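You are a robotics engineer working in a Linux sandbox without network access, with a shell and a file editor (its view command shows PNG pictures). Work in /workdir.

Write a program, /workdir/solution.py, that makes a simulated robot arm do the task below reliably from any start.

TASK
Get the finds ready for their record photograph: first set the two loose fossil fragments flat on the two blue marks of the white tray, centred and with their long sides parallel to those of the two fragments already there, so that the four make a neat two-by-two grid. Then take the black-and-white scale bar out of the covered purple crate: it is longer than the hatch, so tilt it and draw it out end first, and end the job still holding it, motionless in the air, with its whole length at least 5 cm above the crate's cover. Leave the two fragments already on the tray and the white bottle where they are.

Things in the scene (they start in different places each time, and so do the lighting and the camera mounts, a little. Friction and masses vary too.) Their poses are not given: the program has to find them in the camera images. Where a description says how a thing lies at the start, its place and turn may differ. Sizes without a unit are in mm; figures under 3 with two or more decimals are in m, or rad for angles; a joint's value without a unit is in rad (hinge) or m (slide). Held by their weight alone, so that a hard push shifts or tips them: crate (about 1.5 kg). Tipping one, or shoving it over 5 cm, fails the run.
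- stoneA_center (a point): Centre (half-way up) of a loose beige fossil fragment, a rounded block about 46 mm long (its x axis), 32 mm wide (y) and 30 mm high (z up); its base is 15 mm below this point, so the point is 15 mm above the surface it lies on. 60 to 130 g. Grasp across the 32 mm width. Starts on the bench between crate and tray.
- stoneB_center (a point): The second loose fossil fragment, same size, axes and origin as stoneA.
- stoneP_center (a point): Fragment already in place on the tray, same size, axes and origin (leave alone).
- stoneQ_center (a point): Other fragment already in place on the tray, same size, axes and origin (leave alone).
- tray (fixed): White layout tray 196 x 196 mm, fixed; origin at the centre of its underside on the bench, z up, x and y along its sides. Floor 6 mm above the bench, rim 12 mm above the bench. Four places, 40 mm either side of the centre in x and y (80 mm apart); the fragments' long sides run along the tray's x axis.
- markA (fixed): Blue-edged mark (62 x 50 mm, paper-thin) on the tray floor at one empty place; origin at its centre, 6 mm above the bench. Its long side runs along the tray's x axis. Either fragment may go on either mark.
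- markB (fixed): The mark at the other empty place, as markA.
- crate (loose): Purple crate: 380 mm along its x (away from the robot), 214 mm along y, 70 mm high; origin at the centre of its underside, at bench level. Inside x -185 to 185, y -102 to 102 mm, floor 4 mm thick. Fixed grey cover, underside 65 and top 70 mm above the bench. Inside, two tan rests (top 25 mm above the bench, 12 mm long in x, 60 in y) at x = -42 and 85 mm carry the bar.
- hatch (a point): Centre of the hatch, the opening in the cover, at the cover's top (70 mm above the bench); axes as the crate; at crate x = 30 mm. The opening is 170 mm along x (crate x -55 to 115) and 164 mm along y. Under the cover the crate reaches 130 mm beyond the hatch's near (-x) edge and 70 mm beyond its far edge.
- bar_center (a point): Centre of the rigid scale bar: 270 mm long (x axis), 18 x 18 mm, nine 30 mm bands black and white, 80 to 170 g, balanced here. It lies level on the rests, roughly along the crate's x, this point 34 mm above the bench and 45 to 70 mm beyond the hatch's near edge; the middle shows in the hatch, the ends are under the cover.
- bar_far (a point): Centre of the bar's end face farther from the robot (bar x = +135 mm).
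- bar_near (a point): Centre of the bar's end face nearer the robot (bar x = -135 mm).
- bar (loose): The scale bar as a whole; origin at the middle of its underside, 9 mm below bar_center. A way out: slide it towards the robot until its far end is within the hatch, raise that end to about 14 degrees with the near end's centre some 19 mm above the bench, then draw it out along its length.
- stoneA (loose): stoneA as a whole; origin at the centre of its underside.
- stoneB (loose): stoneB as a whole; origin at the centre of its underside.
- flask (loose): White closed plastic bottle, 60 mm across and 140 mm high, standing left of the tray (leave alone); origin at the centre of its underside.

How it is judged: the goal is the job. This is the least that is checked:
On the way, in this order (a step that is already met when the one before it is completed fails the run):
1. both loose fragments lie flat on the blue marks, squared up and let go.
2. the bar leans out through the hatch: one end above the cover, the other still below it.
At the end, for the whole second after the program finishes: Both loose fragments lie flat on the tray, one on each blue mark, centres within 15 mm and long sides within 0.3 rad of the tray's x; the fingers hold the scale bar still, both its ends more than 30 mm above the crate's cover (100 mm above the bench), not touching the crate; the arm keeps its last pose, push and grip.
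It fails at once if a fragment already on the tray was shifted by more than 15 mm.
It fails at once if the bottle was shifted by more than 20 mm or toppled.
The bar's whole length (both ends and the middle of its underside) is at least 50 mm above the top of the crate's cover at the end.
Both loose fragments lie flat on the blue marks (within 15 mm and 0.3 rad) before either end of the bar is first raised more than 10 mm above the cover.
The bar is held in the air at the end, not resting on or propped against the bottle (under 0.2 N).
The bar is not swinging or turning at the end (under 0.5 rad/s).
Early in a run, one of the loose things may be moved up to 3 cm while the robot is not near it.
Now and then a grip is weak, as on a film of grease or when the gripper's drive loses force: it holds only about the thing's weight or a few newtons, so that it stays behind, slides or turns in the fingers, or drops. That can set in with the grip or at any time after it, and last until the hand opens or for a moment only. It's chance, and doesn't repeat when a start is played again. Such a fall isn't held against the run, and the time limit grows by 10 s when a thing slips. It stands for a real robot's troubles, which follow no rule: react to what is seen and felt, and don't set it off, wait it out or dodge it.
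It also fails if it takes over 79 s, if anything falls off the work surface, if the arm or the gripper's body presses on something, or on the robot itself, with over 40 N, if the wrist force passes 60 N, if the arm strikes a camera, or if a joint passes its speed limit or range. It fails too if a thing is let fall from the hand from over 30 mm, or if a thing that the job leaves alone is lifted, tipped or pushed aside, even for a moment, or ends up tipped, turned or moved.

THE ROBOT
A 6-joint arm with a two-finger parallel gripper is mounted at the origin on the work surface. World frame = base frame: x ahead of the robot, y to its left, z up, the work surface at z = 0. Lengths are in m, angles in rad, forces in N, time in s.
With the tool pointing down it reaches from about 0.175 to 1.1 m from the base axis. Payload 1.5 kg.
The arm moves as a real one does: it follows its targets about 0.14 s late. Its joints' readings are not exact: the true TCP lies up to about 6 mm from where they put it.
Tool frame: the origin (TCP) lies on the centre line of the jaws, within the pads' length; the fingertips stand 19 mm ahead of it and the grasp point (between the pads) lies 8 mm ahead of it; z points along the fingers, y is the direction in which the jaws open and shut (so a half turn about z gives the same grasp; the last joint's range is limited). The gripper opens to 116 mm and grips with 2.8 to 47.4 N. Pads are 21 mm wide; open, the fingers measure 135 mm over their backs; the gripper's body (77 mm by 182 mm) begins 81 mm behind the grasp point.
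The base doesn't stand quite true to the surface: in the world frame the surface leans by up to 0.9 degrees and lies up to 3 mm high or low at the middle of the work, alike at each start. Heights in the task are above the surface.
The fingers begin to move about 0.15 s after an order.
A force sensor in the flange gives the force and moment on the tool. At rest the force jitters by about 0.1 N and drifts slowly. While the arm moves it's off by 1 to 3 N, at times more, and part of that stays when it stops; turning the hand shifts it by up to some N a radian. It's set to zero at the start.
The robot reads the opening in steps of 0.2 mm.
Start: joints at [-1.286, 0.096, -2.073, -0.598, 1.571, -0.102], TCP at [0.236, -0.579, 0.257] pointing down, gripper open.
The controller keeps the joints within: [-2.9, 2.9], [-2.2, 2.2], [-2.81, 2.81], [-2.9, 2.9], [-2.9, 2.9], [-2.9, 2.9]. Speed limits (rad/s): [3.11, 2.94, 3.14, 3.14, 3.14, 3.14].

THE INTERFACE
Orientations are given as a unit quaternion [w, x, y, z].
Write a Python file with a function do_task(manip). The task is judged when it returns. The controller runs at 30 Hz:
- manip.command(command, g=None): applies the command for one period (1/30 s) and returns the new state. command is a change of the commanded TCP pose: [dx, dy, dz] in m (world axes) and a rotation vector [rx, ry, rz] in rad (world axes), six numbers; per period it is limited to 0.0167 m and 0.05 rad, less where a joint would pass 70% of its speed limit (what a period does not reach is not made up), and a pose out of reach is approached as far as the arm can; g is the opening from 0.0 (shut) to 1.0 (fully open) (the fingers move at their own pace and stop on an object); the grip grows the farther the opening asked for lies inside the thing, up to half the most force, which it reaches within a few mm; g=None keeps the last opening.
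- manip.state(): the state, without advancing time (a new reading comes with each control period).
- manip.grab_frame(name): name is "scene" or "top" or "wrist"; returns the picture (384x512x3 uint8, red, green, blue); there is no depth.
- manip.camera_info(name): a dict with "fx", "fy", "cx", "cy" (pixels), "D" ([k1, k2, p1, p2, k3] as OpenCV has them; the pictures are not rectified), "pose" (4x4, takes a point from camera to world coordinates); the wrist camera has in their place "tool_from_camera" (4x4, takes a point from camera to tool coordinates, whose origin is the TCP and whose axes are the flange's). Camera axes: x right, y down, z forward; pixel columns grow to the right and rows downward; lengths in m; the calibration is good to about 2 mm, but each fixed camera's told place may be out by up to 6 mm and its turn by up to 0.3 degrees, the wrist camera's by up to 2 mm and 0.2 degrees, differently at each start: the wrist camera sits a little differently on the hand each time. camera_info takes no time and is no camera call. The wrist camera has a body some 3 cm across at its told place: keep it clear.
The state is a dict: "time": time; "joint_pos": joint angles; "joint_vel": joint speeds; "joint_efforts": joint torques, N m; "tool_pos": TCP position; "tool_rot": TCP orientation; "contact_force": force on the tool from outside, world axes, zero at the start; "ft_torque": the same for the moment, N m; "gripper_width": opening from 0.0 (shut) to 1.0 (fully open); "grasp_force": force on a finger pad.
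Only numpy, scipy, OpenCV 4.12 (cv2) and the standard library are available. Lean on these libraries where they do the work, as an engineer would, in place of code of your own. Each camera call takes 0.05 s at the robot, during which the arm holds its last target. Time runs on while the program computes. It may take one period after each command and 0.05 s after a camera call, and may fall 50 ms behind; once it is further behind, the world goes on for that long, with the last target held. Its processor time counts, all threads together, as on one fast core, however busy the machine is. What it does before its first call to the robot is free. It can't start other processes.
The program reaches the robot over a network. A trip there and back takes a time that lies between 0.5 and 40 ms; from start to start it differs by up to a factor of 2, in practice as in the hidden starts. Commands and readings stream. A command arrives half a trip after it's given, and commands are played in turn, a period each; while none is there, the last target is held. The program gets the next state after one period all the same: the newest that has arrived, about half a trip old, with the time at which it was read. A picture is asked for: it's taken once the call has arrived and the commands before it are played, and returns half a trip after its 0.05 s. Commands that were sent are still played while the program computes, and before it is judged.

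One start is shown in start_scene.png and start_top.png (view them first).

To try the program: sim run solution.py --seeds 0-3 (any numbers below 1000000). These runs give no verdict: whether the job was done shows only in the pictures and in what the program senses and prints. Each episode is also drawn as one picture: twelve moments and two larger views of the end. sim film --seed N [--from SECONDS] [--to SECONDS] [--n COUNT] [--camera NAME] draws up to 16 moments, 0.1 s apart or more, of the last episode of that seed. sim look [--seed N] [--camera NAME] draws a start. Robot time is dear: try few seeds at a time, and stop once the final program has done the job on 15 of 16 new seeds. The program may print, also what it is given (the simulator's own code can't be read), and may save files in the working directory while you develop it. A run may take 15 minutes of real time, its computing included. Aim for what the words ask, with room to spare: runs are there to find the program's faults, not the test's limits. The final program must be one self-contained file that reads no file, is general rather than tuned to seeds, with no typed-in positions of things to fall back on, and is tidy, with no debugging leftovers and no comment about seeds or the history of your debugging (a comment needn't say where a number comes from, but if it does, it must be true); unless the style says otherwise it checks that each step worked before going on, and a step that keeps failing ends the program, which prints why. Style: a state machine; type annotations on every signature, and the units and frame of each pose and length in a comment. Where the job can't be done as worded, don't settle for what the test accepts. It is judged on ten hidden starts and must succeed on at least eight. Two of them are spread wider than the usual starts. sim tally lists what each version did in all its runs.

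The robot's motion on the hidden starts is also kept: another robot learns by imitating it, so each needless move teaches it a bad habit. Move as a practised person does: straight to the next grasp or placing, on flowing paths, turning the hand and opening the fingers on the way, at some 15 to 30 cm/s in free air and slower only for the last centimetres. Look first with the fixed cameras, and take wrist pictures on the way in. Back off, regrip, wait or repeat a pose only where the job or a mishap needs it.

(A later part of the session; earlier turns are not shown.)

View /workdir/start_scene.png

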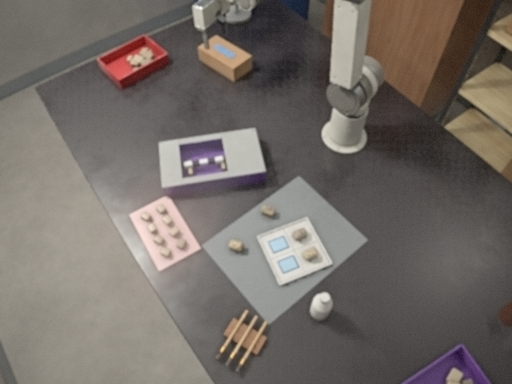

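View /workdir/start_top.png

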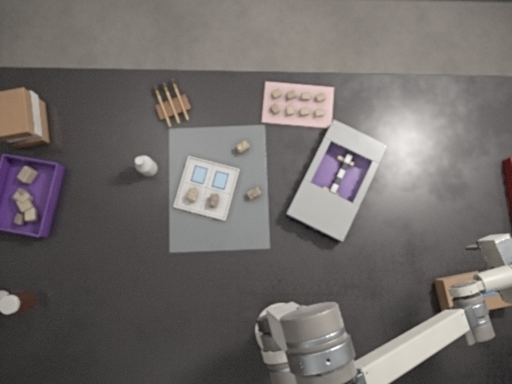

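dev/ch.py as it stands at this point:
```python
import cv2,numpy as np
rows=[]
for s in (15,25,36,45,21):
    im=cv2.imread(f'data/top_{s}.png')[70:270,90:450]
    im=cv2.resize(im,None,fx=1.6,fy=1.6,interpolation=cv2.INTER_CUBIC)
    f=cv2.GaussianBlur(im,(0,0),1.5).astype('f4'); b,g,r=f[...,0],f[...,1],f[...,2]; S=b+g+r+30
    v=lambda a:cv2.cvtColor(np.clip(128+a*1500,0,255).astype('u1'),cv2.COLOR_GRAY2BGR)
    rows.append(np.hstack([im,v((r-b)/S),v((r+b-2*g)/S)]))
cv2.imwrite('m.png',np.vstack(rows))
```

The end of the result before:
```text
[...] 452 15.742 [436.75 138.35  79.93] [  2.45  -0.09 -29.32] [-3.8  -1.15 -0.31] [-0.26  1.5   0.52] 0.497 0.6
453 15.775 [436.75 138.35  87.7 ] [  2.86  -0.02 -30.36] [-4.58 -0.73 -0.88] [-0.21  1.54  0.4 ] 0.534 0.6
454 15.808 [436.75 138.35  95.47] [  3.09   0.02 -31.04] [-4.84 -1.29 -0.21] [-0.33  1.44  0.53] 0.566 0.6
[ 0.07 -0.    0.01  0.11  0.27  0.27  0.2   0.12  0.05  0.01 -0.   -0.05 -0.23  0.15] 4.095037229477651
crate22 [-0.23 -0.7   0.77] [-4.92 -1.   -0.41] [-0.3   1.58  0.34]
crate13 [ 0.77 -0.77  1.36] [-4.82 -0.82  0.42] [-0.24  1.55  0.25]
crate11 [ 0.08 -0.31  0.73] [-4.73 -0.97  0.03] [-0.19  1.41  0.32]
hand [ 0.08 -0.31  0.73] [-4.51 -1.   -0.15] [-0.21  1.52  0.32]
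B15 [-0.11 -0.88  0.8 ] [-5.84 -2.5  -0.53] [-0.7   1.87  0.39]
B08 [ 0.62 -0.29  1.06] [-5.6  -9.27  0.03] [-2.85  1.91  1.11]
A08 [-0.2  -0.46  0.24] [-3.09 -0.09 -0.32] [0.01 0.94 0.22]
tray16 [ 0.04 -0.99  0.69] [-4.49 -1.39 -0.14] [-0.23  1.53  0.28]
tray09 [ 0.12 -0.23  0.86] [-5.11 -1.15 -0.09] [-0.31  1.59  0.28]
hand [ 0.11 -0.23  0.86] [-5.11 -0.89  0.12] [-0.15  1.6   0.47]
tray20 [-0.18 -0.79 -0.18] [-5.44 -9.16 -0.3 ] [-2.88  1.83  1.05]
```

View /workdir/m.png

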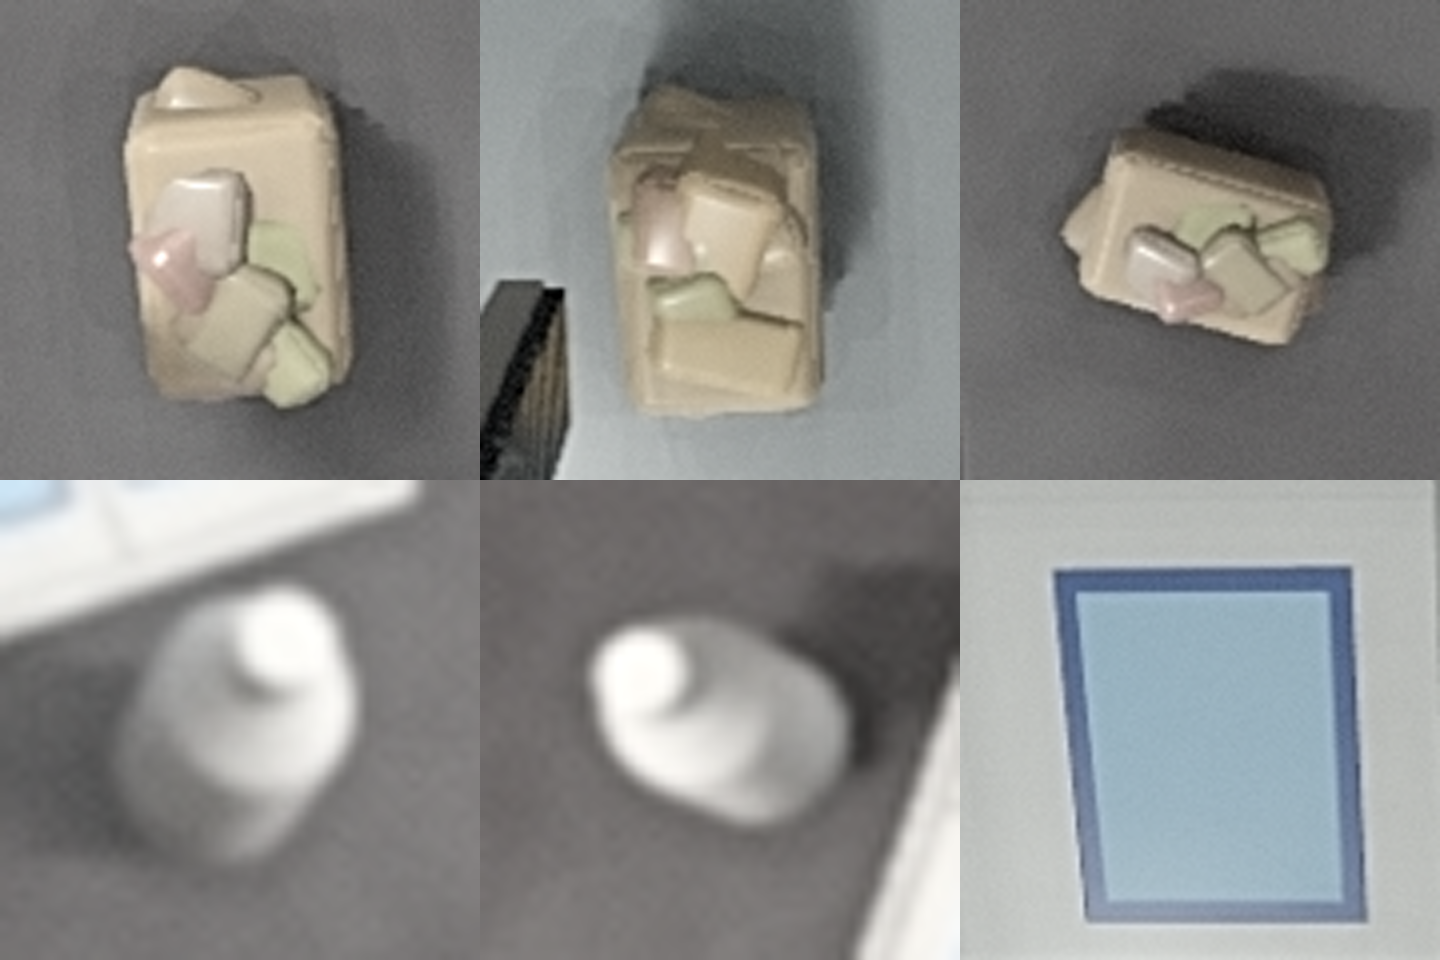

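```bash
cd /workdir; cat > dev/part1.py <<'E'
"""Lay two fossil fragments on the tray's marks, then draw the scale bar out of the crate.

Conventions, unless a comment says otherwise: lengths in m, angles in rad, forces in N,
times in s. A pose is [x, y, z, yaw, pitch]; positive pitch raises the body's +x end.
Poses are in the bench frame: the robot's base frame, tilted so that the bench is level.
The hand frame has its origin at the grasp point between the pads, z up along the fingers,
y along the jaws' travel and x towards the wrist camera.
"""
from __future__ import annotations

from collections import Counter, deque
from collections.abc import Callable, Iterator, Sequence
from dataclasses import dataclass
from enum import Enum, auto
from itertools import permutations, product
from typing import Any

import cv2
import numpy as np
from numpy.typing import ArrayLike
from scipy.optimize import least_squares
from scipy.spatial.transform import Rotation

cv2.setNumThreads(1)
Array = np.ndarray

# Things: m, each in its own frame.
STONE = np.array([0.046, 0.032, 0.030])  # size; origin at the centre of the underside
TRAY_SIDE = 0.196
TRAY_FLOOR = 0.006  # above the bench
TRAY_PLACES = np.array([[0.04, 0.04], [0.04, -0.04], [-0.04, 0.04], [-0.04, -0.04]])
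MARK = np.array([0.062, 0.050])
CRATE = np.array([0.380, 0.214])  # origin at the centre of the underside
CRATE_FLOOR, COVER_UNDER, COVER_TOP = 0.004, 0.065, 0.070  # above the bench
HATCH_NEAR, HATCH_FAR, HATCH_SIDE = -0.055, 0.115, 0.082  # x, x and half width
RESTS = ((-0.048, -0.036, 0.025), (0.079, 0.091, 0.025))  # from x, to x, top
BAR_HALF, BAR_RADIUS, BAND = 0.135, 0.009, 0.030  # half length, half thickness, band length
BLACK_BANDS = np.array([-0.09, -0.03, 0.03, 0.09])  # x of their middles; origin at bar_center
BOTTLE_RINGS = ((0.030, 0.0), (0.030, 0.095), (0.015, 0.125), (0.015, 0.140))  # radius, height

# Robot: m, hand frame.
RATE = 30.0  # control periods per second
JAW_SPAN = 0.116
FINGERTIP = 0.011  # below the grasp point
FINGER = np.array([0.021, 0.010])  # a finger's size in x and y
BODY = np.array([0.077, 0.182])  # the gripper body's size in x and y
BODY_ABOVE = 0.081  # its underside above the grasp point
TOOL_FROM_HAND = np.array([[1.0, 0, 0, 0], [0, -1, 0, 0], [0, 0, -1, 0.008], [0, 0, 0, 1]])
# The base's fixed misalignment: rotation vector (rad) and height (m) of the bench, base frame.
BENCH_LEAN, BENCH_HEIGHT = (-0.010, 0.0, 0.0), 0.004
BASE_FROM_BENCH = np.eye(4)
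BASE_FROM_BENCH[:3, :3] = Rotation.from_rotvec(BENCH_LEAN).as_matrix()
BASE_FROM_BENCH[2, 3] = BENCH_HEIGHT
BENCH_FROM_BASE = np.linalg.inv(BASE_FROM_BENCH)


# ------------------------------------------------------------------------------ geometry

def pose(x: float = 0.0, y: float = 0.0, z: float = 0.0, yaw: float = 0.0,
         pitch: float = 0.0) -> Array:
    """A pose from its parts (m, rad)."""
    return np.array([x, y, z, yaw, pitch], float)


def wrap(angle: float, period: float = 2 * np.pi) -> float:
    """The equivalent angle nearest to zero (rad)."""
    return (angle + period / 2) % period - period / 2


def carry(frame: Array, points: ArrayLike) -> Array:
    """Points (n x 3, m) from a body's frame into its parent's, for one pose or an array of them."""
    x, y, z = np.asarray(points, frame.dtype).T
    px, py, pz, yaw, pitch = np.moveaxis(frame, -1, 0)[..., None]
    ahead = x * np.cos(pitch) - z * np.sin(pitch)
    return np.stack([px + ahead * np.cos(yaw) - y * np.sin(yaw),
                     py + ahead * np.sin(yaw) + y * np.cos(yaw),
                     pz + x * np.sin(pitch) + z * np.cos(pitch)], axis=-1)


def matrix(frame: Array) -> Array:
    """A pose as a 4x4 transform from the body's frame to its parent's."""
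    result = np.eye(4)
    result[:3, :3] = (carry(frame, np.eye(3)) - frame[:3]).T
    result[:3, 3] = frame[:3]
    return result


def pose_of(transform: Array) -> Array:
    """The pose of a 4x4 transform; any roll is dropped."""
    return pose(*transform[:3, 3], np.arctan2(-transform[0, 1], transform[1, 1]),
                np.arctan2(transform[2, 0], transform[2, 2]))


def compose(frame: Array, local: Array) -> Array:
    """A pose given in a body's frame, in the frame of that body's parent."""
    return pose_of(matrix(frame) @ matrix(local))


def relative(frame: Array, other: Array) -> Array:
    """A pose given in the parent's frame, in the body's frame."""
    return pose_of(np.linalg.inv(matrix(frame)) @ matrix(other))


def inside(frame: Array, points: Array) -> Array:
    """Points (... x 3, m) from the parent's frame into the body's."""
    return (points - frame[:3]) @ matrix(frame)[:3, :3]


def apart(a: Array, b: Array) -> float:
    """Horizontal distance (m) between two poses or points."""
    return float(np.hypot(*(a[:2] - b[:2])))


def rectangle(size: ArrayLike, centre: ArrayLike = (0.0, 0.0), z: float = 0.0) -> Array:
    """Corners (4 x 3, m) of a level rectangle, anticlockwise from above."""
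    corners = np.array([[1, -1], [1, 1], [-1, 1], [-1, -1]]) * np.asarray(size)[:2] / 2 + centre
    return np.column_stack([corners, np.full(4, z)])


def block(size: ArrayLike, low: float, high: float, centre: ArrayLike = (0.0, 0.0)) -> Array:
    """Corners (8 x 3, m) of an upright block."""
    return np.vstack([rectangle(size, centre, low), rectangle(size, centre, high)])


def along(starts: Array, ends: Array, spacing: float) -> tuple[Array, Array]:
    """Points (m) spread along line segments, and the unit direction of the segment at each."""
    lengths = np.linalg.norm(ends - starts, axis=1)
    counts = np.maximum(1, np.round(lengths / spacing)).astype(int)
    owner = np.repeat(np.arange(len(starts)), counts)
    share = np.concatenate([(np.arange(n) + 1) / (n + 1) for n in counts])
    steps = (ends - starts)[owner]
    return starts[owner] + share[:, None] * steps, steps / lengths[owner, None]


def around(polygon: Array, spacing: float) -> tuple[Array, Array]:
    """As along(), for the sides of a closed polygon."""
    return along(polygon, np.roll(polygon, -1, axis=0), spacing)


def ring(radius: float, z: float) -> Array:
    """Points (m) on a level circle, anticlockwise from above."""
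    angles = np.linspace(0, 2 * np.pi, 16, endpoint=False)
    return np.column_stack([radius * np.cos(angles), radius * np.sin(angles), np.full(16, z)])


def gap(points: Array, frame: Array, size: ArrayLike) -> float:
    """Least horizontal distance (m) from points to a rectangle at a pose; negative inside it."""
    beyond = np.abs(inside(frame, points)[:, :2]) - np.asarray(size)[:2] / 2
    return float(np.min(np.linalg.norm(np.maximum(beyond, 0), axis=1)
                        + np.minimum(beyond.max(axis=1), 0)))


# Convex shapes: m, own frame. The fragment's edges are bevelled.
STONE_SHAPE = np.vstack([block(STONE[:2] - 0.005 * (1 - axis[:2]), 0.0025 * (1 - axis[2]),
                               STONE[2] - 0.0025 * (1 - axis[2])) for axis in np.eye(3)])
BOTTLE_SHAPE = np.vstack([ring(*section) for section in BOTTLE_RINGS])


# ------------------------------------------------------------------------------ pictures

Outline = tuple[Array, Array]  # points (m) and unit tangents, body frame; the inside is on the left


class View:
    """An undistorted picture with its camera's pose and a few colour signals."""

    def __init__(self, rgb: Array, info: dict[str, Any], camera: Array) -> None:
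        self.lens = np.array([[info["fx"], 0, info["cx"]], [0, info["fy"], info["cy"]], [0, 0, 1]])
        self.camera = camera  # 4x4, camera frame to bench frame
        self.eye = camera[:3, 3]  # m, bench frame
        self.hand = pose()  # for a wrist picture, the hand's pose when it was taken
        picture = cv2.undistort(rgb, self.lens, np.asarray(info["D"], float))
        red, green, self.blue = cv2.split(cv2.GaussianBlur(picture.astype(np.float32), (0, 0), 0.7))
        self.light = (red + green + self.blue) / 3
        self.warm = red - self.blue
        self.yellow = green - self.blue
        self.violet = red + self.blue - 2 * green
        self.clear = np.zeros(self.light.shape, np.uint8)  # 1 where nothing known is in the way
        self.clear[3:-3, 3:-3] = 1

    def tint(self, signal: Array) -> Array:
        """A colour signal as a share of the brightness, zero for the picture's greys."""
        share = cv2.blur(signal, (3, 3)) / (3 * self.light + 30)
        sparse = share[::8, ::8]
        greys = sparse[np.abs(sparse) < 0.03]
        return share - (np.median(greys) if greys.size else 0.0)

    def project(self, points: Array) -> Array:
        """Pixels of points (... x 3, m, bench frame)."""
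        scaled = (points - self.eye) @ (self.camera[:3, :3] @ self.lens.T)
        return scaled[..., :2] / np.maximum(scaled[..., 2:], 0.01)

    def lift(self, pixels: Array, z: float) -> Array:
        """Points (n x 3, m, bench frame) at height z (m) that are seen at the pixels."""
        pixels = np.reshape(pixels, (-1, 2))
        rays = np.column_stack([pixels, np.ones(len(pixels))]) @ np.linalg.inv(self.lens).T
        rays = rays @ self.camera[:3, :3].T
        return self.eye + rays * ((z - self.eye[2]) / rays[:, 2:])

    def hull(self, frame: Array, shape: Array) -> Array:
        """Silhouette (pixels) of a convex shape at a pose."""
        return cv2.convexHull(self.project(carry(frame, shape)).astype(np.float32))

    def cover(self, frame: Array, shape: Array, margin: int = 3) -> None:
        """Mark the silhouette of a shape, and a margin (pixels), as hiding what lies behind."""
        polygon = np.round(self.hull(frame, shape)).astype(np.int32)
        cv2.fillConvexPoly(self.clear, polygon, 0)
        cv2.polylines(self.clear, [polygon], True, 0, 2 * margin)

    def silhouette(self, frame: Array, shape: Array, spacing: float) -> Outline:
        """The edges of a convex shape that bound it in this picture."""
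        pixels = self.project(carry(frame, shape)).astype(np.float32)
        order = cv2.convexHull(pixels, clockwise=True, returnPoints=False).ravel()
        return around(shape[order], spacing)

    def normals(self, frame: Array, outline: Outline) -> tuple[Array, Array]:
        """Pixels of an outline's points and its outward unit normals in the picture."""
        points, tangents = outline
        pixels = self.project(carry(frame, points))
        step = self.project(carry(frame, points + 0.001 * tangents)) - pixels
        step /= np.linalg.norm(step, axis=-1, keepdims=True) + 1e-9
        return pixels, step[..., ::-1] * [-1, 1]

    def blobs(self, mask: Array, z: float, closing: int = 3) -> Iterator[Blob]:
        """The connected patches of a mask, measured as if they lay at height z (m)."""
        mask = cv2.morphologyEx(mask.astype(np.uint8), cv2.MORPH_OPEN, np.ones((3, 3)))
        mask = cv2.morphologyEx(mask, cv2.MORPH_CLOSE, np.ones((closing, closing)))
        for contour in cv2.findContours(mask, cv2.RETR_EXTERNAL, cv2.CHAIN_APPROX_SIMPLE)[0]:
            if cv2.contourArea(contour) > 20:
                hull = cv2.convexHull(contour).astype(np.float32)
                flat = self.lift(hull, z)[:, :2].astype(np.float32)
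                centre, size, degrees = cv2.minAreaRect(flat)
                yield Blob(hull, pose(*centre, z, np.radians(degrees)), np.array(size))


@dataclass
class Blob:
    hull: Array  # pixels
    frame: Array  # pose of the rectangle that bounds it
    size: Array  # m, that rectangle's sides


def sample(image: Array, pixels: Array) -> Array:
    """An image's values at pixels (... x 2); zero outside it."""
    flat = pixels.reshape(-1, 2).astype(np.float32)
    rows = np.resize(flat, (len(flat) // 1024 + 1, 1024, 2))
    values = cv2.remap(image, rows, None, cv2.INTER_LINEAR)
    return values.ravel()[:len(flat)].reshape(pixels.shape[:-1])


def fit(view: View, signal: Array, start: Array, outline: Callable[[Array], Outline],
        slack: Array, reaches: Sequence[int], contrast: float) -> tuple[Array, float]:
    """Move a body from a starting pose until its outline lies on falling edges of a signal.

    slack: the start's likely error (m, rad, body frame), zero for what is held fixed.
    reaches: how far (pixels) edges are sought in each round. contrast: least fall per pixel.
    Returns the pose and the share of the outline that found an edge.
    """
    free = np.flatnonzero(slack)
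    scaled, support = np.zeros(len(free)), 0.0

    def moved(amounts: Array) -> Array:
        change = np.zeros(5)
        change[free] = amounts * slack[free]
        return np.concatenate([carry(start, [change[:3]])[0], start[3:] + change[3:]])

    for reach in reaches:
        points, tangents = outline(moved(scaled))
        if len(points) < 8:
            return start, 0.0
        pixels, normals = view.normals(moved(scaled), (points, tangents))
        probes = pixels[:, None] + np.arange(-reach - 1.5, reach + 2)[:, None] * normals[:, None]
        clear = sample(view.clear, probes)
        falls = -np.diff(sample(signal, probes), axis=1) * clear[:, 1:] * clear[:, :-1]
        rows, peak = np.arange(len(points)), falls[:, 1:-1].argmax(axis=1) + 1
        before, top, after = (falls[rows, peak + k] for k in (-1, 0, 1))
        found = (top > contrast) & (top >= np.maximum(before, after)) & (clear[rows, peak] > 0)
        if found.sum() < 8:
            return start, 0.0
        shift = peak - reach - 1 + (after - before) / (2 * (2 * top - before - after) + 1e-6)
        edges = (pixels + shift[:, None] * normals)[found]

        def misses(amounts: Array) -> Array:
            seen = view.project(carry(moved(amounts), points[found]))
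            return np.concatenate([np.sum((seen - edges) * normals[found], axis=1), amounts])

        result = least_squares(misses, scaled, loss="cauchy", f_scale=0.3 + reach / 5,
                               max_nfev=6, ftol=1e-3)
        scaled = result.x
        support = float(np.sum(np.abs(result.fun[:found.sum()]) < 1.5)) / len(points)
    return moved(scaled), support


# ------------------------------------------------------------------------------ finding things

@dataclass
class Tray:
    frame: Array  # pose of the centre of its underside
    marks: list[int]  # indices into TRAY_PLACES

    def place(self, index: int) -> Array:
        """Pose of a fragment that lies true on one of the four places."""
        return compose(self.frame, pose(*TRAY_PLACES[index], TRAY_FLOOR))


def fit_tray(view: View, tray: Tray, slack: Array, reaches: Sequence[int]) -> tuple[Array, float]:
    """The tray's pose from the outer edges of its marks, and the fit's support."""
    sides = [around(rectangle(MARK, TRAY_PLACES[i], TRAY_FLOOR), 0.004) for i in tray.marks]
    outline = tuple(np.vstack(part) for part in zip(*sides))
    return fit(view, -view.warm - view.light / 2, tray.frame, lambda _: outline, slack, reaches, 3)


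def find_tray(view: View) -> Tray | None:
    """The tray in a fixed camera's picture: two blue marks, with fragments on the other places."""
    warm = view.tint(view.warm)
    blue = (warm < -0.035) & (view.tint(view.violet) < 0.025)
    blobs = [blob for blob in view.blobs(blue, TRAY_FLOOR)
             if blob.size.min() > 0.035 and blob.size.max() < 0.080]
    best, best_score = None, 0.0
    for (first, second), (i, j) in product(permutations(blobs, 2), permutations(range(4), 2)):
        seen, spacing = second.frame[:2] - first.frame[:2], TRAY_PLACES[j] - TRAY_PLACES[i]
        yaw = wrap(np.arctan2(seen[1], seen[0]) - np.arctan2(spacing[1], spacing[0]))
        if i > j or abs(np.hypot(*seen) - np.hypot(*spacing)) > 0.012 or abs(yaw) > np.pi / 2:
            continue
        frame = compose(pose(*first.frame[:2], 0.0, yaw), pose(*-TRAY_PLACES[i]))
        taken = [[*TRAY_PLACES[k], 0.025] for k in range(4) if k not in (i, j)]
        if sample(warm, view.project(carry(frame, taken))).min() < 0.01:
            continue
        edges = np.vstack([around(rectangle(MARK - 0.002, TRAY_PLACES[k], TRAY_FLOOR), 0.005)[0]
                           for k in (i, j)])
        score = -np.maximum(sample(warm, view.project(carry(frame, edges))), -0.04).mean()
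        if score > best_score:
            best, best_score = Tray(frame, [i, j]), score
    if best is not None:
        best.frame = fit_tray(view, best, pose(0.005, 0.005, 0, 0.05), (2, 2))[0]
    return best


def fit_crate(view: View, crate: Array, slack: Array, reaches: Sequence[int]) -> tuple[Array, float]:
    """The crate's pose from the purple seen through its hatch, and the fit's support."""
    corners = rectangle((HATCH_FAR - HATCH_NEAR, 2 * HATCH_SIDE), ((HATCH_FAR + HATCH_NEAR) / 2, 0))

    def outline(frame: Array) -> Outline:
        points, tangents = around(corners, 0.007)
        # From within the hatch's sides the cover's lower edge bounds the view, else its upper.
        within = np.cross(tangents, inside(frame, view.eye) - points)[:, 2] > 0
        points[:, 2] = np.where(within, COVER_UNDER, COVER_TOP)
        return points, tangents

    return fit(view, view.violet, crate, outline, slack, reaches, 4)


def find_crate(view: View) -> Array | None:
    """The crate's pose in a fixed camera's picture: a purple square set in a pale cover."""
    middle = (HATCH_FAR + HATCH_NEAR) / 2
    surround = around(rectangle((0.195, 0.189), (middle, 0), COVER_TOP), 0.02)[0]
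    cover = np.array(list(product((-0.17, -0.14, -0.11, 0.14, 0.17), (-0.08, 0, 0.08), [COVER_TOP])))
    border = around(rectangle(CRATE, z=COVER_TOP), 0.02)
    best, best_score = None, 0.0
    violet = view.tint(view.violet)
    for blob in view.blobs(violet > 0.035, COVER_TOP, closing=9):
        if np.abs(blob.size - 0.167).max() > 0.06:
            continue
        for yaw in blob.frame[3] + np.arange(4) * np.pi / 2:
            frame = compose(pose(*blob.frame[:2], 0.0, wrap(yaw)), pose(-middle))
            if frame[:2] @ [np.cos(yaw), np.sin(yaw)] < 0:
                continue
            frame, support = fit_crate(view, frame, pose(0.02, 0.02, 0, 0.1), (8, 4, 2))
            shade = np.median(sample(view.light, view.project(carry(frame, surround))))
            even = np.abs(sample(view.light, view.project(carry(frame, cover))) / shade - 1) < 0.25
            pixels, normals = view.normals(frame, border)
            edged = sample(view.light, pixels - 3 * normals) > 1.1 * sample(view.light, pixels + 3 * normals)
            score = support * even.mean() * edged.mean()
            if score > max(best_score, 0.15):
                best, best_score = frame, score
    return best


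def fit_stone(view: View, stone: Array, slack: Array, reaches: Sequence[int]) -> tuple[Array, float]:
    """A fragment's pose from its silhouette, and the fit's support."""
    return fit(view, view.warm + view.yellow, stone,
               lambda frame: view.silhouette(frame, STONE_SHAPE, 0.002), slack, reaches, 2.5)


def find_stones(view: View, z: float, wanted: Callable[[Array], bool]) -> list[Array]:
    """Poses of the beige blocks that stand at height z (m) and are wanted, best match first."""
    beige = (view.tint(view.warm + view.yellow) > 0.04) & (view.tint(view.violet) < 0.022)
    matches = []
    for blob in view.blobs(beige & (view.clear > 0), z + STONE[2] / 2):
        if blob.size.min() < 0.02 or blob.size.max() > 0.085 or not wanted(blob.frame):
            continue
        guesses = [pose(*blob.frame[:2], z, yaw) for yaw in np.linspace(0, np.pi, 12, endpoint=False)]
        overlaps = []
        for guess in guesses:
            hull = view.hull(guess, STONE_SHAPE)
            common = cv2.intersectConvexConvex(hull, blob.hull)[0]
            overlaps.append(common / (cv2.contourArea(hull) + cv2.contourArea(blob.hull) - common))
        reach = int(0.004 * view.lens[0, 0] / view.eye[2]) + 1
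        stone, support = fit_stone(view, guesses[int(np.argmax(overlaps))],
                                   pose(0.005, 0.005, 0, 0.2), (reach + 1, reach // 2 + 1, 2))
        if max(overlaps) > 0.45 and support > 0.35:
            matches.append((max(overlaps) * support, stone))
    return [stone for _, stone in sorted(matches, key=lambda match: -match[0])]


def find_clutter(view: View) -> list[Blob]:
    """Pink and red things, far larger than a fragment, that stand on the bench."""
    reddish = (view.tint(view.violet) > 0.012) & (view.tint(view.warm) > 0.012)
    return [blob for blob in view.blobs(reddish, 0.01, closing=5) if blob.size.min() > 0.08]


def find_bottle(view: View, around_at: Array, spread: ArrayLike, tray: Tray) -> tuple[Array, float]:
    """The bottle's pose, sought within a spread (m in x and y) of a pose, and a score up to 1."""
    body = view.silhouette(around_at, BOTTLE_SHAPE, 0.01)
    cap = around(ring(*BOTTLE_RINGS[-1])[::2], 1.0)
    outline = np.vstack([body[0], cap[0]]), np.vstack([body[1], cap[1]])
    normals = view.normals(around_at, outline)[1]
    slopes = [cv2.Sobel(np.log(view.light + 10), -1, *order, scale=1 / 8) for order in ((1, 0), (0, 1))]
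    for step in (0.005, 0.0015):
        xs, ys = (np.arange(-half, half + step / 2, step) for half in spread)
        guesses = np.tile(around_at, (len(xs) * len(ys), 1))
        guesses[:, :2] += np.stack(np.meshgrid(xs, ys), axis=-1).reshape(-1, 2)
        guesses = guesses[np.abs(inside(tray.frame, guesses[:, :3])[:, :2]).max(axis=1) > 0.12]
        pixels = view.project(carry(guesses, outline[0]))
        dx, dy = (sample(slope, pixels) for slope in slopes)
        across = -(dx * normals[:, 0] + dy * normals[:, 1])
        strength = np.maximum(across, -0.7 * across) - np.abs(dx * normals[:, 1] - dy * normals[:, 0])
        scores = np.sqrt(np.clip(strength / 0.15, 0, 1)).mean(axis=1)
        around_at, spread = guesses[scores.argmax()], (0.006, 0.006)
    return around_at, float(scores.max())


def in_sight(view: View, crate: Array, points: Array) -> Array:
    """Whether points (... x 3, m, bench frame) are not hidden by the crate's cover."""
    local, eye = inside(crate, points), inside(crate, view.eye)
    seen = np.ones(points.shape[:-1], bool)
    for z in (COVER_UNDER, COVER_TOP):
        x, y, _ = np.moveaxis(local + (eye - local) * (z - local[..., 2:]) / (eye[2] - local[..., 2:]), -1, 0)
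        seen &= (x > HATCH_NEAR + 0.003) & (x < HATCH_FAR - 0.003) & (np.abs(y) < HATCH_SIDE - 0.003)
    return seen | (local[..., 2] > COVER_TOP)


def fit_bar(view: View, crate: Array, bar: Array, slack: Array, reaches: Sequence[int]) -> tuple[Array, float]:
    """The bar's pose from the edges of its black bands, and the fit's support."""
    bands = [around(rectangle((BAND, 2 * BAR_RADIUS), (x, 0), BAR_RADIUS), 0.003) for x in BLACK_BANDS]

    def outline(frame: Array) -> Outline:
        points, tangents = (np.vstack(part) for part in zip(*bands))
        # A side face that is turned to the camera ends at the bar's lower edge.
        eye_y = inside(frame, view.eye)[1]
        points[(tangents[:, 0] != 0) & (points[:, 1] * (eye_y - points[:, 1]) > 0), 2] = -BAR_RADIUS
        placed = carry(frame, points)
        shown = in_sight(view, crate, placed) & (sample(view.clear, view.project(placed)) > 0)
        return points[shown], tangents[shown]

    return fit(view, -view.blue, bar, outline, slack, reaches, 4)


def likeliest_bar(view: View, crate: Array, guesses: Array) -> tuple[Array, float]:
    """Of many bar poses, the one whose changes from black to white best match, and its score."""
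    # Per change of colour: two points on its black side, then two on its white side (m, bar frame).
    probes = [[x + side * (BAND / 2 + step), y, BAR_RADIUS] for x in BLACK_BANDS for side in (-1, 1)
              for step in (-0.005, 0.005) for y in (-0.005, 0.005)]
    points = carry(guesses, probes)
    pixels = view.project(points)
    shape = (len(guesses), -1, 4)
    shade = sample(np.log(view.light + 10), pixels).reshape(shape)
    violet = sample(view.tint(view.violet), pixels).reshape(shape)
    shown = sample(view.clear, pixels).reshape(shape).all(axis=-1) & in_sight(view, crate, points[:, ::4])
    change = np.clip((shade[..., 2:].min(axis=-1) - shade[..., :2].max(axis=-1)) / 0.5, 0, 1)
    scores = np.sum(shown * (change * (violet.max(axis=-1) < 0.04) - 0.3), axis=1)
    ties = guesses[scores > scores.max() - 0.05]
    nearest = np.linalg.norm((ties - np.median(ties, axis=0)) * [1, 1, 1, 0.1, 0.1], axis=1).argmin()
    return ties[nearest], float(scores.max())


def resting_bar(x: float, over: int) -> Array:
    """The pose (crate frame) in which the bar lies lowest with its centre at x (m).

    over: how many of its ends are above the cover: none, the far one, or both.
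    """
    supports = [(-1.0, 1.0, CRATE_FLOOR), *RESTS, (HATCH_FAR, CRATE[0] / 2, COVER_TOP),
                (-CRATE[0] / 2, HATCH_NEAR, COVER_TOP)][:3 + over]
    pitch = np.radians(np.arange(-10, 40.1, 0.5))
    low = x + BAR_RADIUS * np.sin(pitch) - BAR_HALF * np.cos(pitch)
    high = low + 2 * BAR_HALF * np.cos(pitch)
    z = np.zeros_like(pitch)
    for start, end, top in supports:
        for touch in (np.maximum(start, low), np.minimum(end, high)):
            needed = top + BAR_RADIUS / np.cos(pitch) - (touch - x) * np.tan(pitch)
            z = np.where((start < high) & (end > low), np.maximum(z, needed), z)
    return pose(x, 0.0, z.min(), 0.0, pitch[z.argmin()])


def find_bar(view: View, crate: Array, rests: Sequence[Array], sideways: float, turn: float) -> Array | None:
    """The bar's pose, near one of some resting poses (crate frame).

    sideways (m) and turn (rad) are how far from those it may lie.
    """
    ys, yaws = np.arange(-sideways, sideways + 0.002, 0.004), np.arange(-turn, turn + 0.02, 0.04)
    offsets = np.zeros((len(ys) * len(yaws), 5))
    offsets[:, [1, 3]] = list(product(ys, yaws))
    guesses = (np.array(rests)[:, None] + offsets).reshape(-1, 5)
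    guesses[:, :3], guesses[:, 3] = carry(crate, guesses[:, :3]), guesses[:, 3] + crate[3]
    bar, score = likeliest_bar(view, crate, guesses)
    bar, support = fit_bar(view, crate, bar, pose(0.005, 0.005, 0.003, 0.05, 0.03), (8, 4, 2))
    return bar if score > 1.2 and support > 0.45 else None
E
cat > dev/test_top.py <<'E'
import sys,pickle,glob,time; sys.path.insert(0,'dev')
from part1 import *
np.set_printoptions(precision=3,suppress=True,linewidth=200)
ci=pickle.load(open(sorted(glob.glob('data/p0_*'))[0],'rb'))['top'][1]
K=3
def draw(im,v,f,shape,c):
    cv2.polylines(im,[np.int32((v.hull(f,shape)+.5)*K*16-8)],True,c,1,cv2.LINE_AA,4)
ims=[]
for s in range(int(sys.argv[1]),int(sys.argv[2])):
    bgr=cv2.imread(f'data/top_{s}.png'); t=[time.process_time()]
    v=View(bgr[...,::-1].copy(),ci,BENCH_FROM_BASE@ci['pose']);t.append(time.process_time())
    tr=find_tray(v);t.append(time.process_time()); cr=find_crate(v);t.append(time.process_time())
    cl=find_clutter(v)
    want=lambda p: gap(p[None,:3],tr.frame,(.196,.196))>0 and gap(p[None,:3],cr,CRATE)>0 and cr[1]<p[1]<tr.frame[1] and all(gap(p[None,:3],b.frame,b.size)>0 for b in cl)
    st=find_stones(v,0,want);t.append(time.process_time())
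    bo,sc=find_bottle(v,pose(tr.frame[0],tr.frame[1]+.22),(.25,.18),tr);t.append(time.process_time())
    cg=[gap(bo[None,:3],tr.place(i),BODY) for i in tr.marks]
    print(s,tr.frame[[0,1,3]],tr.marks,cr[[0,1,3]],len(st),len(cl),'bottle %.2f'%sc,np.array(cg),(np.diff(t)*1e3).round())
    im=cv2.resize(bgr,None,fx=K,fy=K,interpolation=cv2.INTER_CUBIC)
    for i in tr.marks: draw(im,v,tr.place(i),rectangle(MARK),(0,0,255))
    draw(im,v,cr,rectangle(CRATE,z=.07),(0,255,0))
    for k,p in enumerate(st): draw(im,v,p,STONE_SHAPE,(0,255,0) if k<2 else (0,0,255))
    for b in cl: draw(im,v,b.frame,rectangle(b.size),(255,0,0))
    draw(im,v,bo,BOTTLE_SHAPE,(0,0,255))
    im=im[75*K:275*K,85*K:445*K]; im=cv2.resize(im,None,fx=.6,fy=.6,interpolation=cv2.INTER_AREA); cv2.putText(im,str(s),(5,20),0,.6,(0,255,255)); ims.append(im)
for k in range(0,len(ims),18):
    b=ims[k:k+18]
    while len(b)%3: b.append(b[0]*0)
    cv2.imwrite(f'm{k//18}.png',np.vstack([np.hstack(b[i:i+3]) for i in range(0,len(b),3)]))
E
OMP_NUM_THREADS=1 python3 dev/test_top.py 0 48
```

```text
Traceback (most recent call last):
  File "/workdir/dev/test_top.py", line 15, in <module>
    st=find_stones(v,0,want);t.append(time.process_time())
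  File "/workdir/dev/part1.py", line 390, in find_stones
    if blob.size.min() < 0.02 or blob.size.max() > 0.085 or not wanted(blob.frame):
                                                                ~~~~~~^^^^^^^^^^^^
  File "/workdir/dev/test_top.py", line 14, in <lambda>
    want=lambda p: gap(p[None,:3],tr.frame,(.196,.196))>0 and gap(p[None,:3],cr,CRATE)>0 and cr[1]<p[1]<tr.frame[1] and all(gap(p[None,:3],b.frame,b.size)>0 for b in cl)
                                                              ~~~^^^^^^^^^^^^^^^^^^^^^
  File "/workdir/dev/part1.py", line 148, in gap
    beyond = np.abs(inside(frame, points)[:, :2]) - np.asarray(size)[:2] / 2
                    ~~~~~~^^^^^^^^^^^^^^^
  File "/workdir/dev/part1.py", line 106, in inside
    return (points - frame[:3]) @ matrix(frame)[:3, :3]
                     ~~~~~^^^^
TypeError: 'NoneType' object is not subscriptable
```

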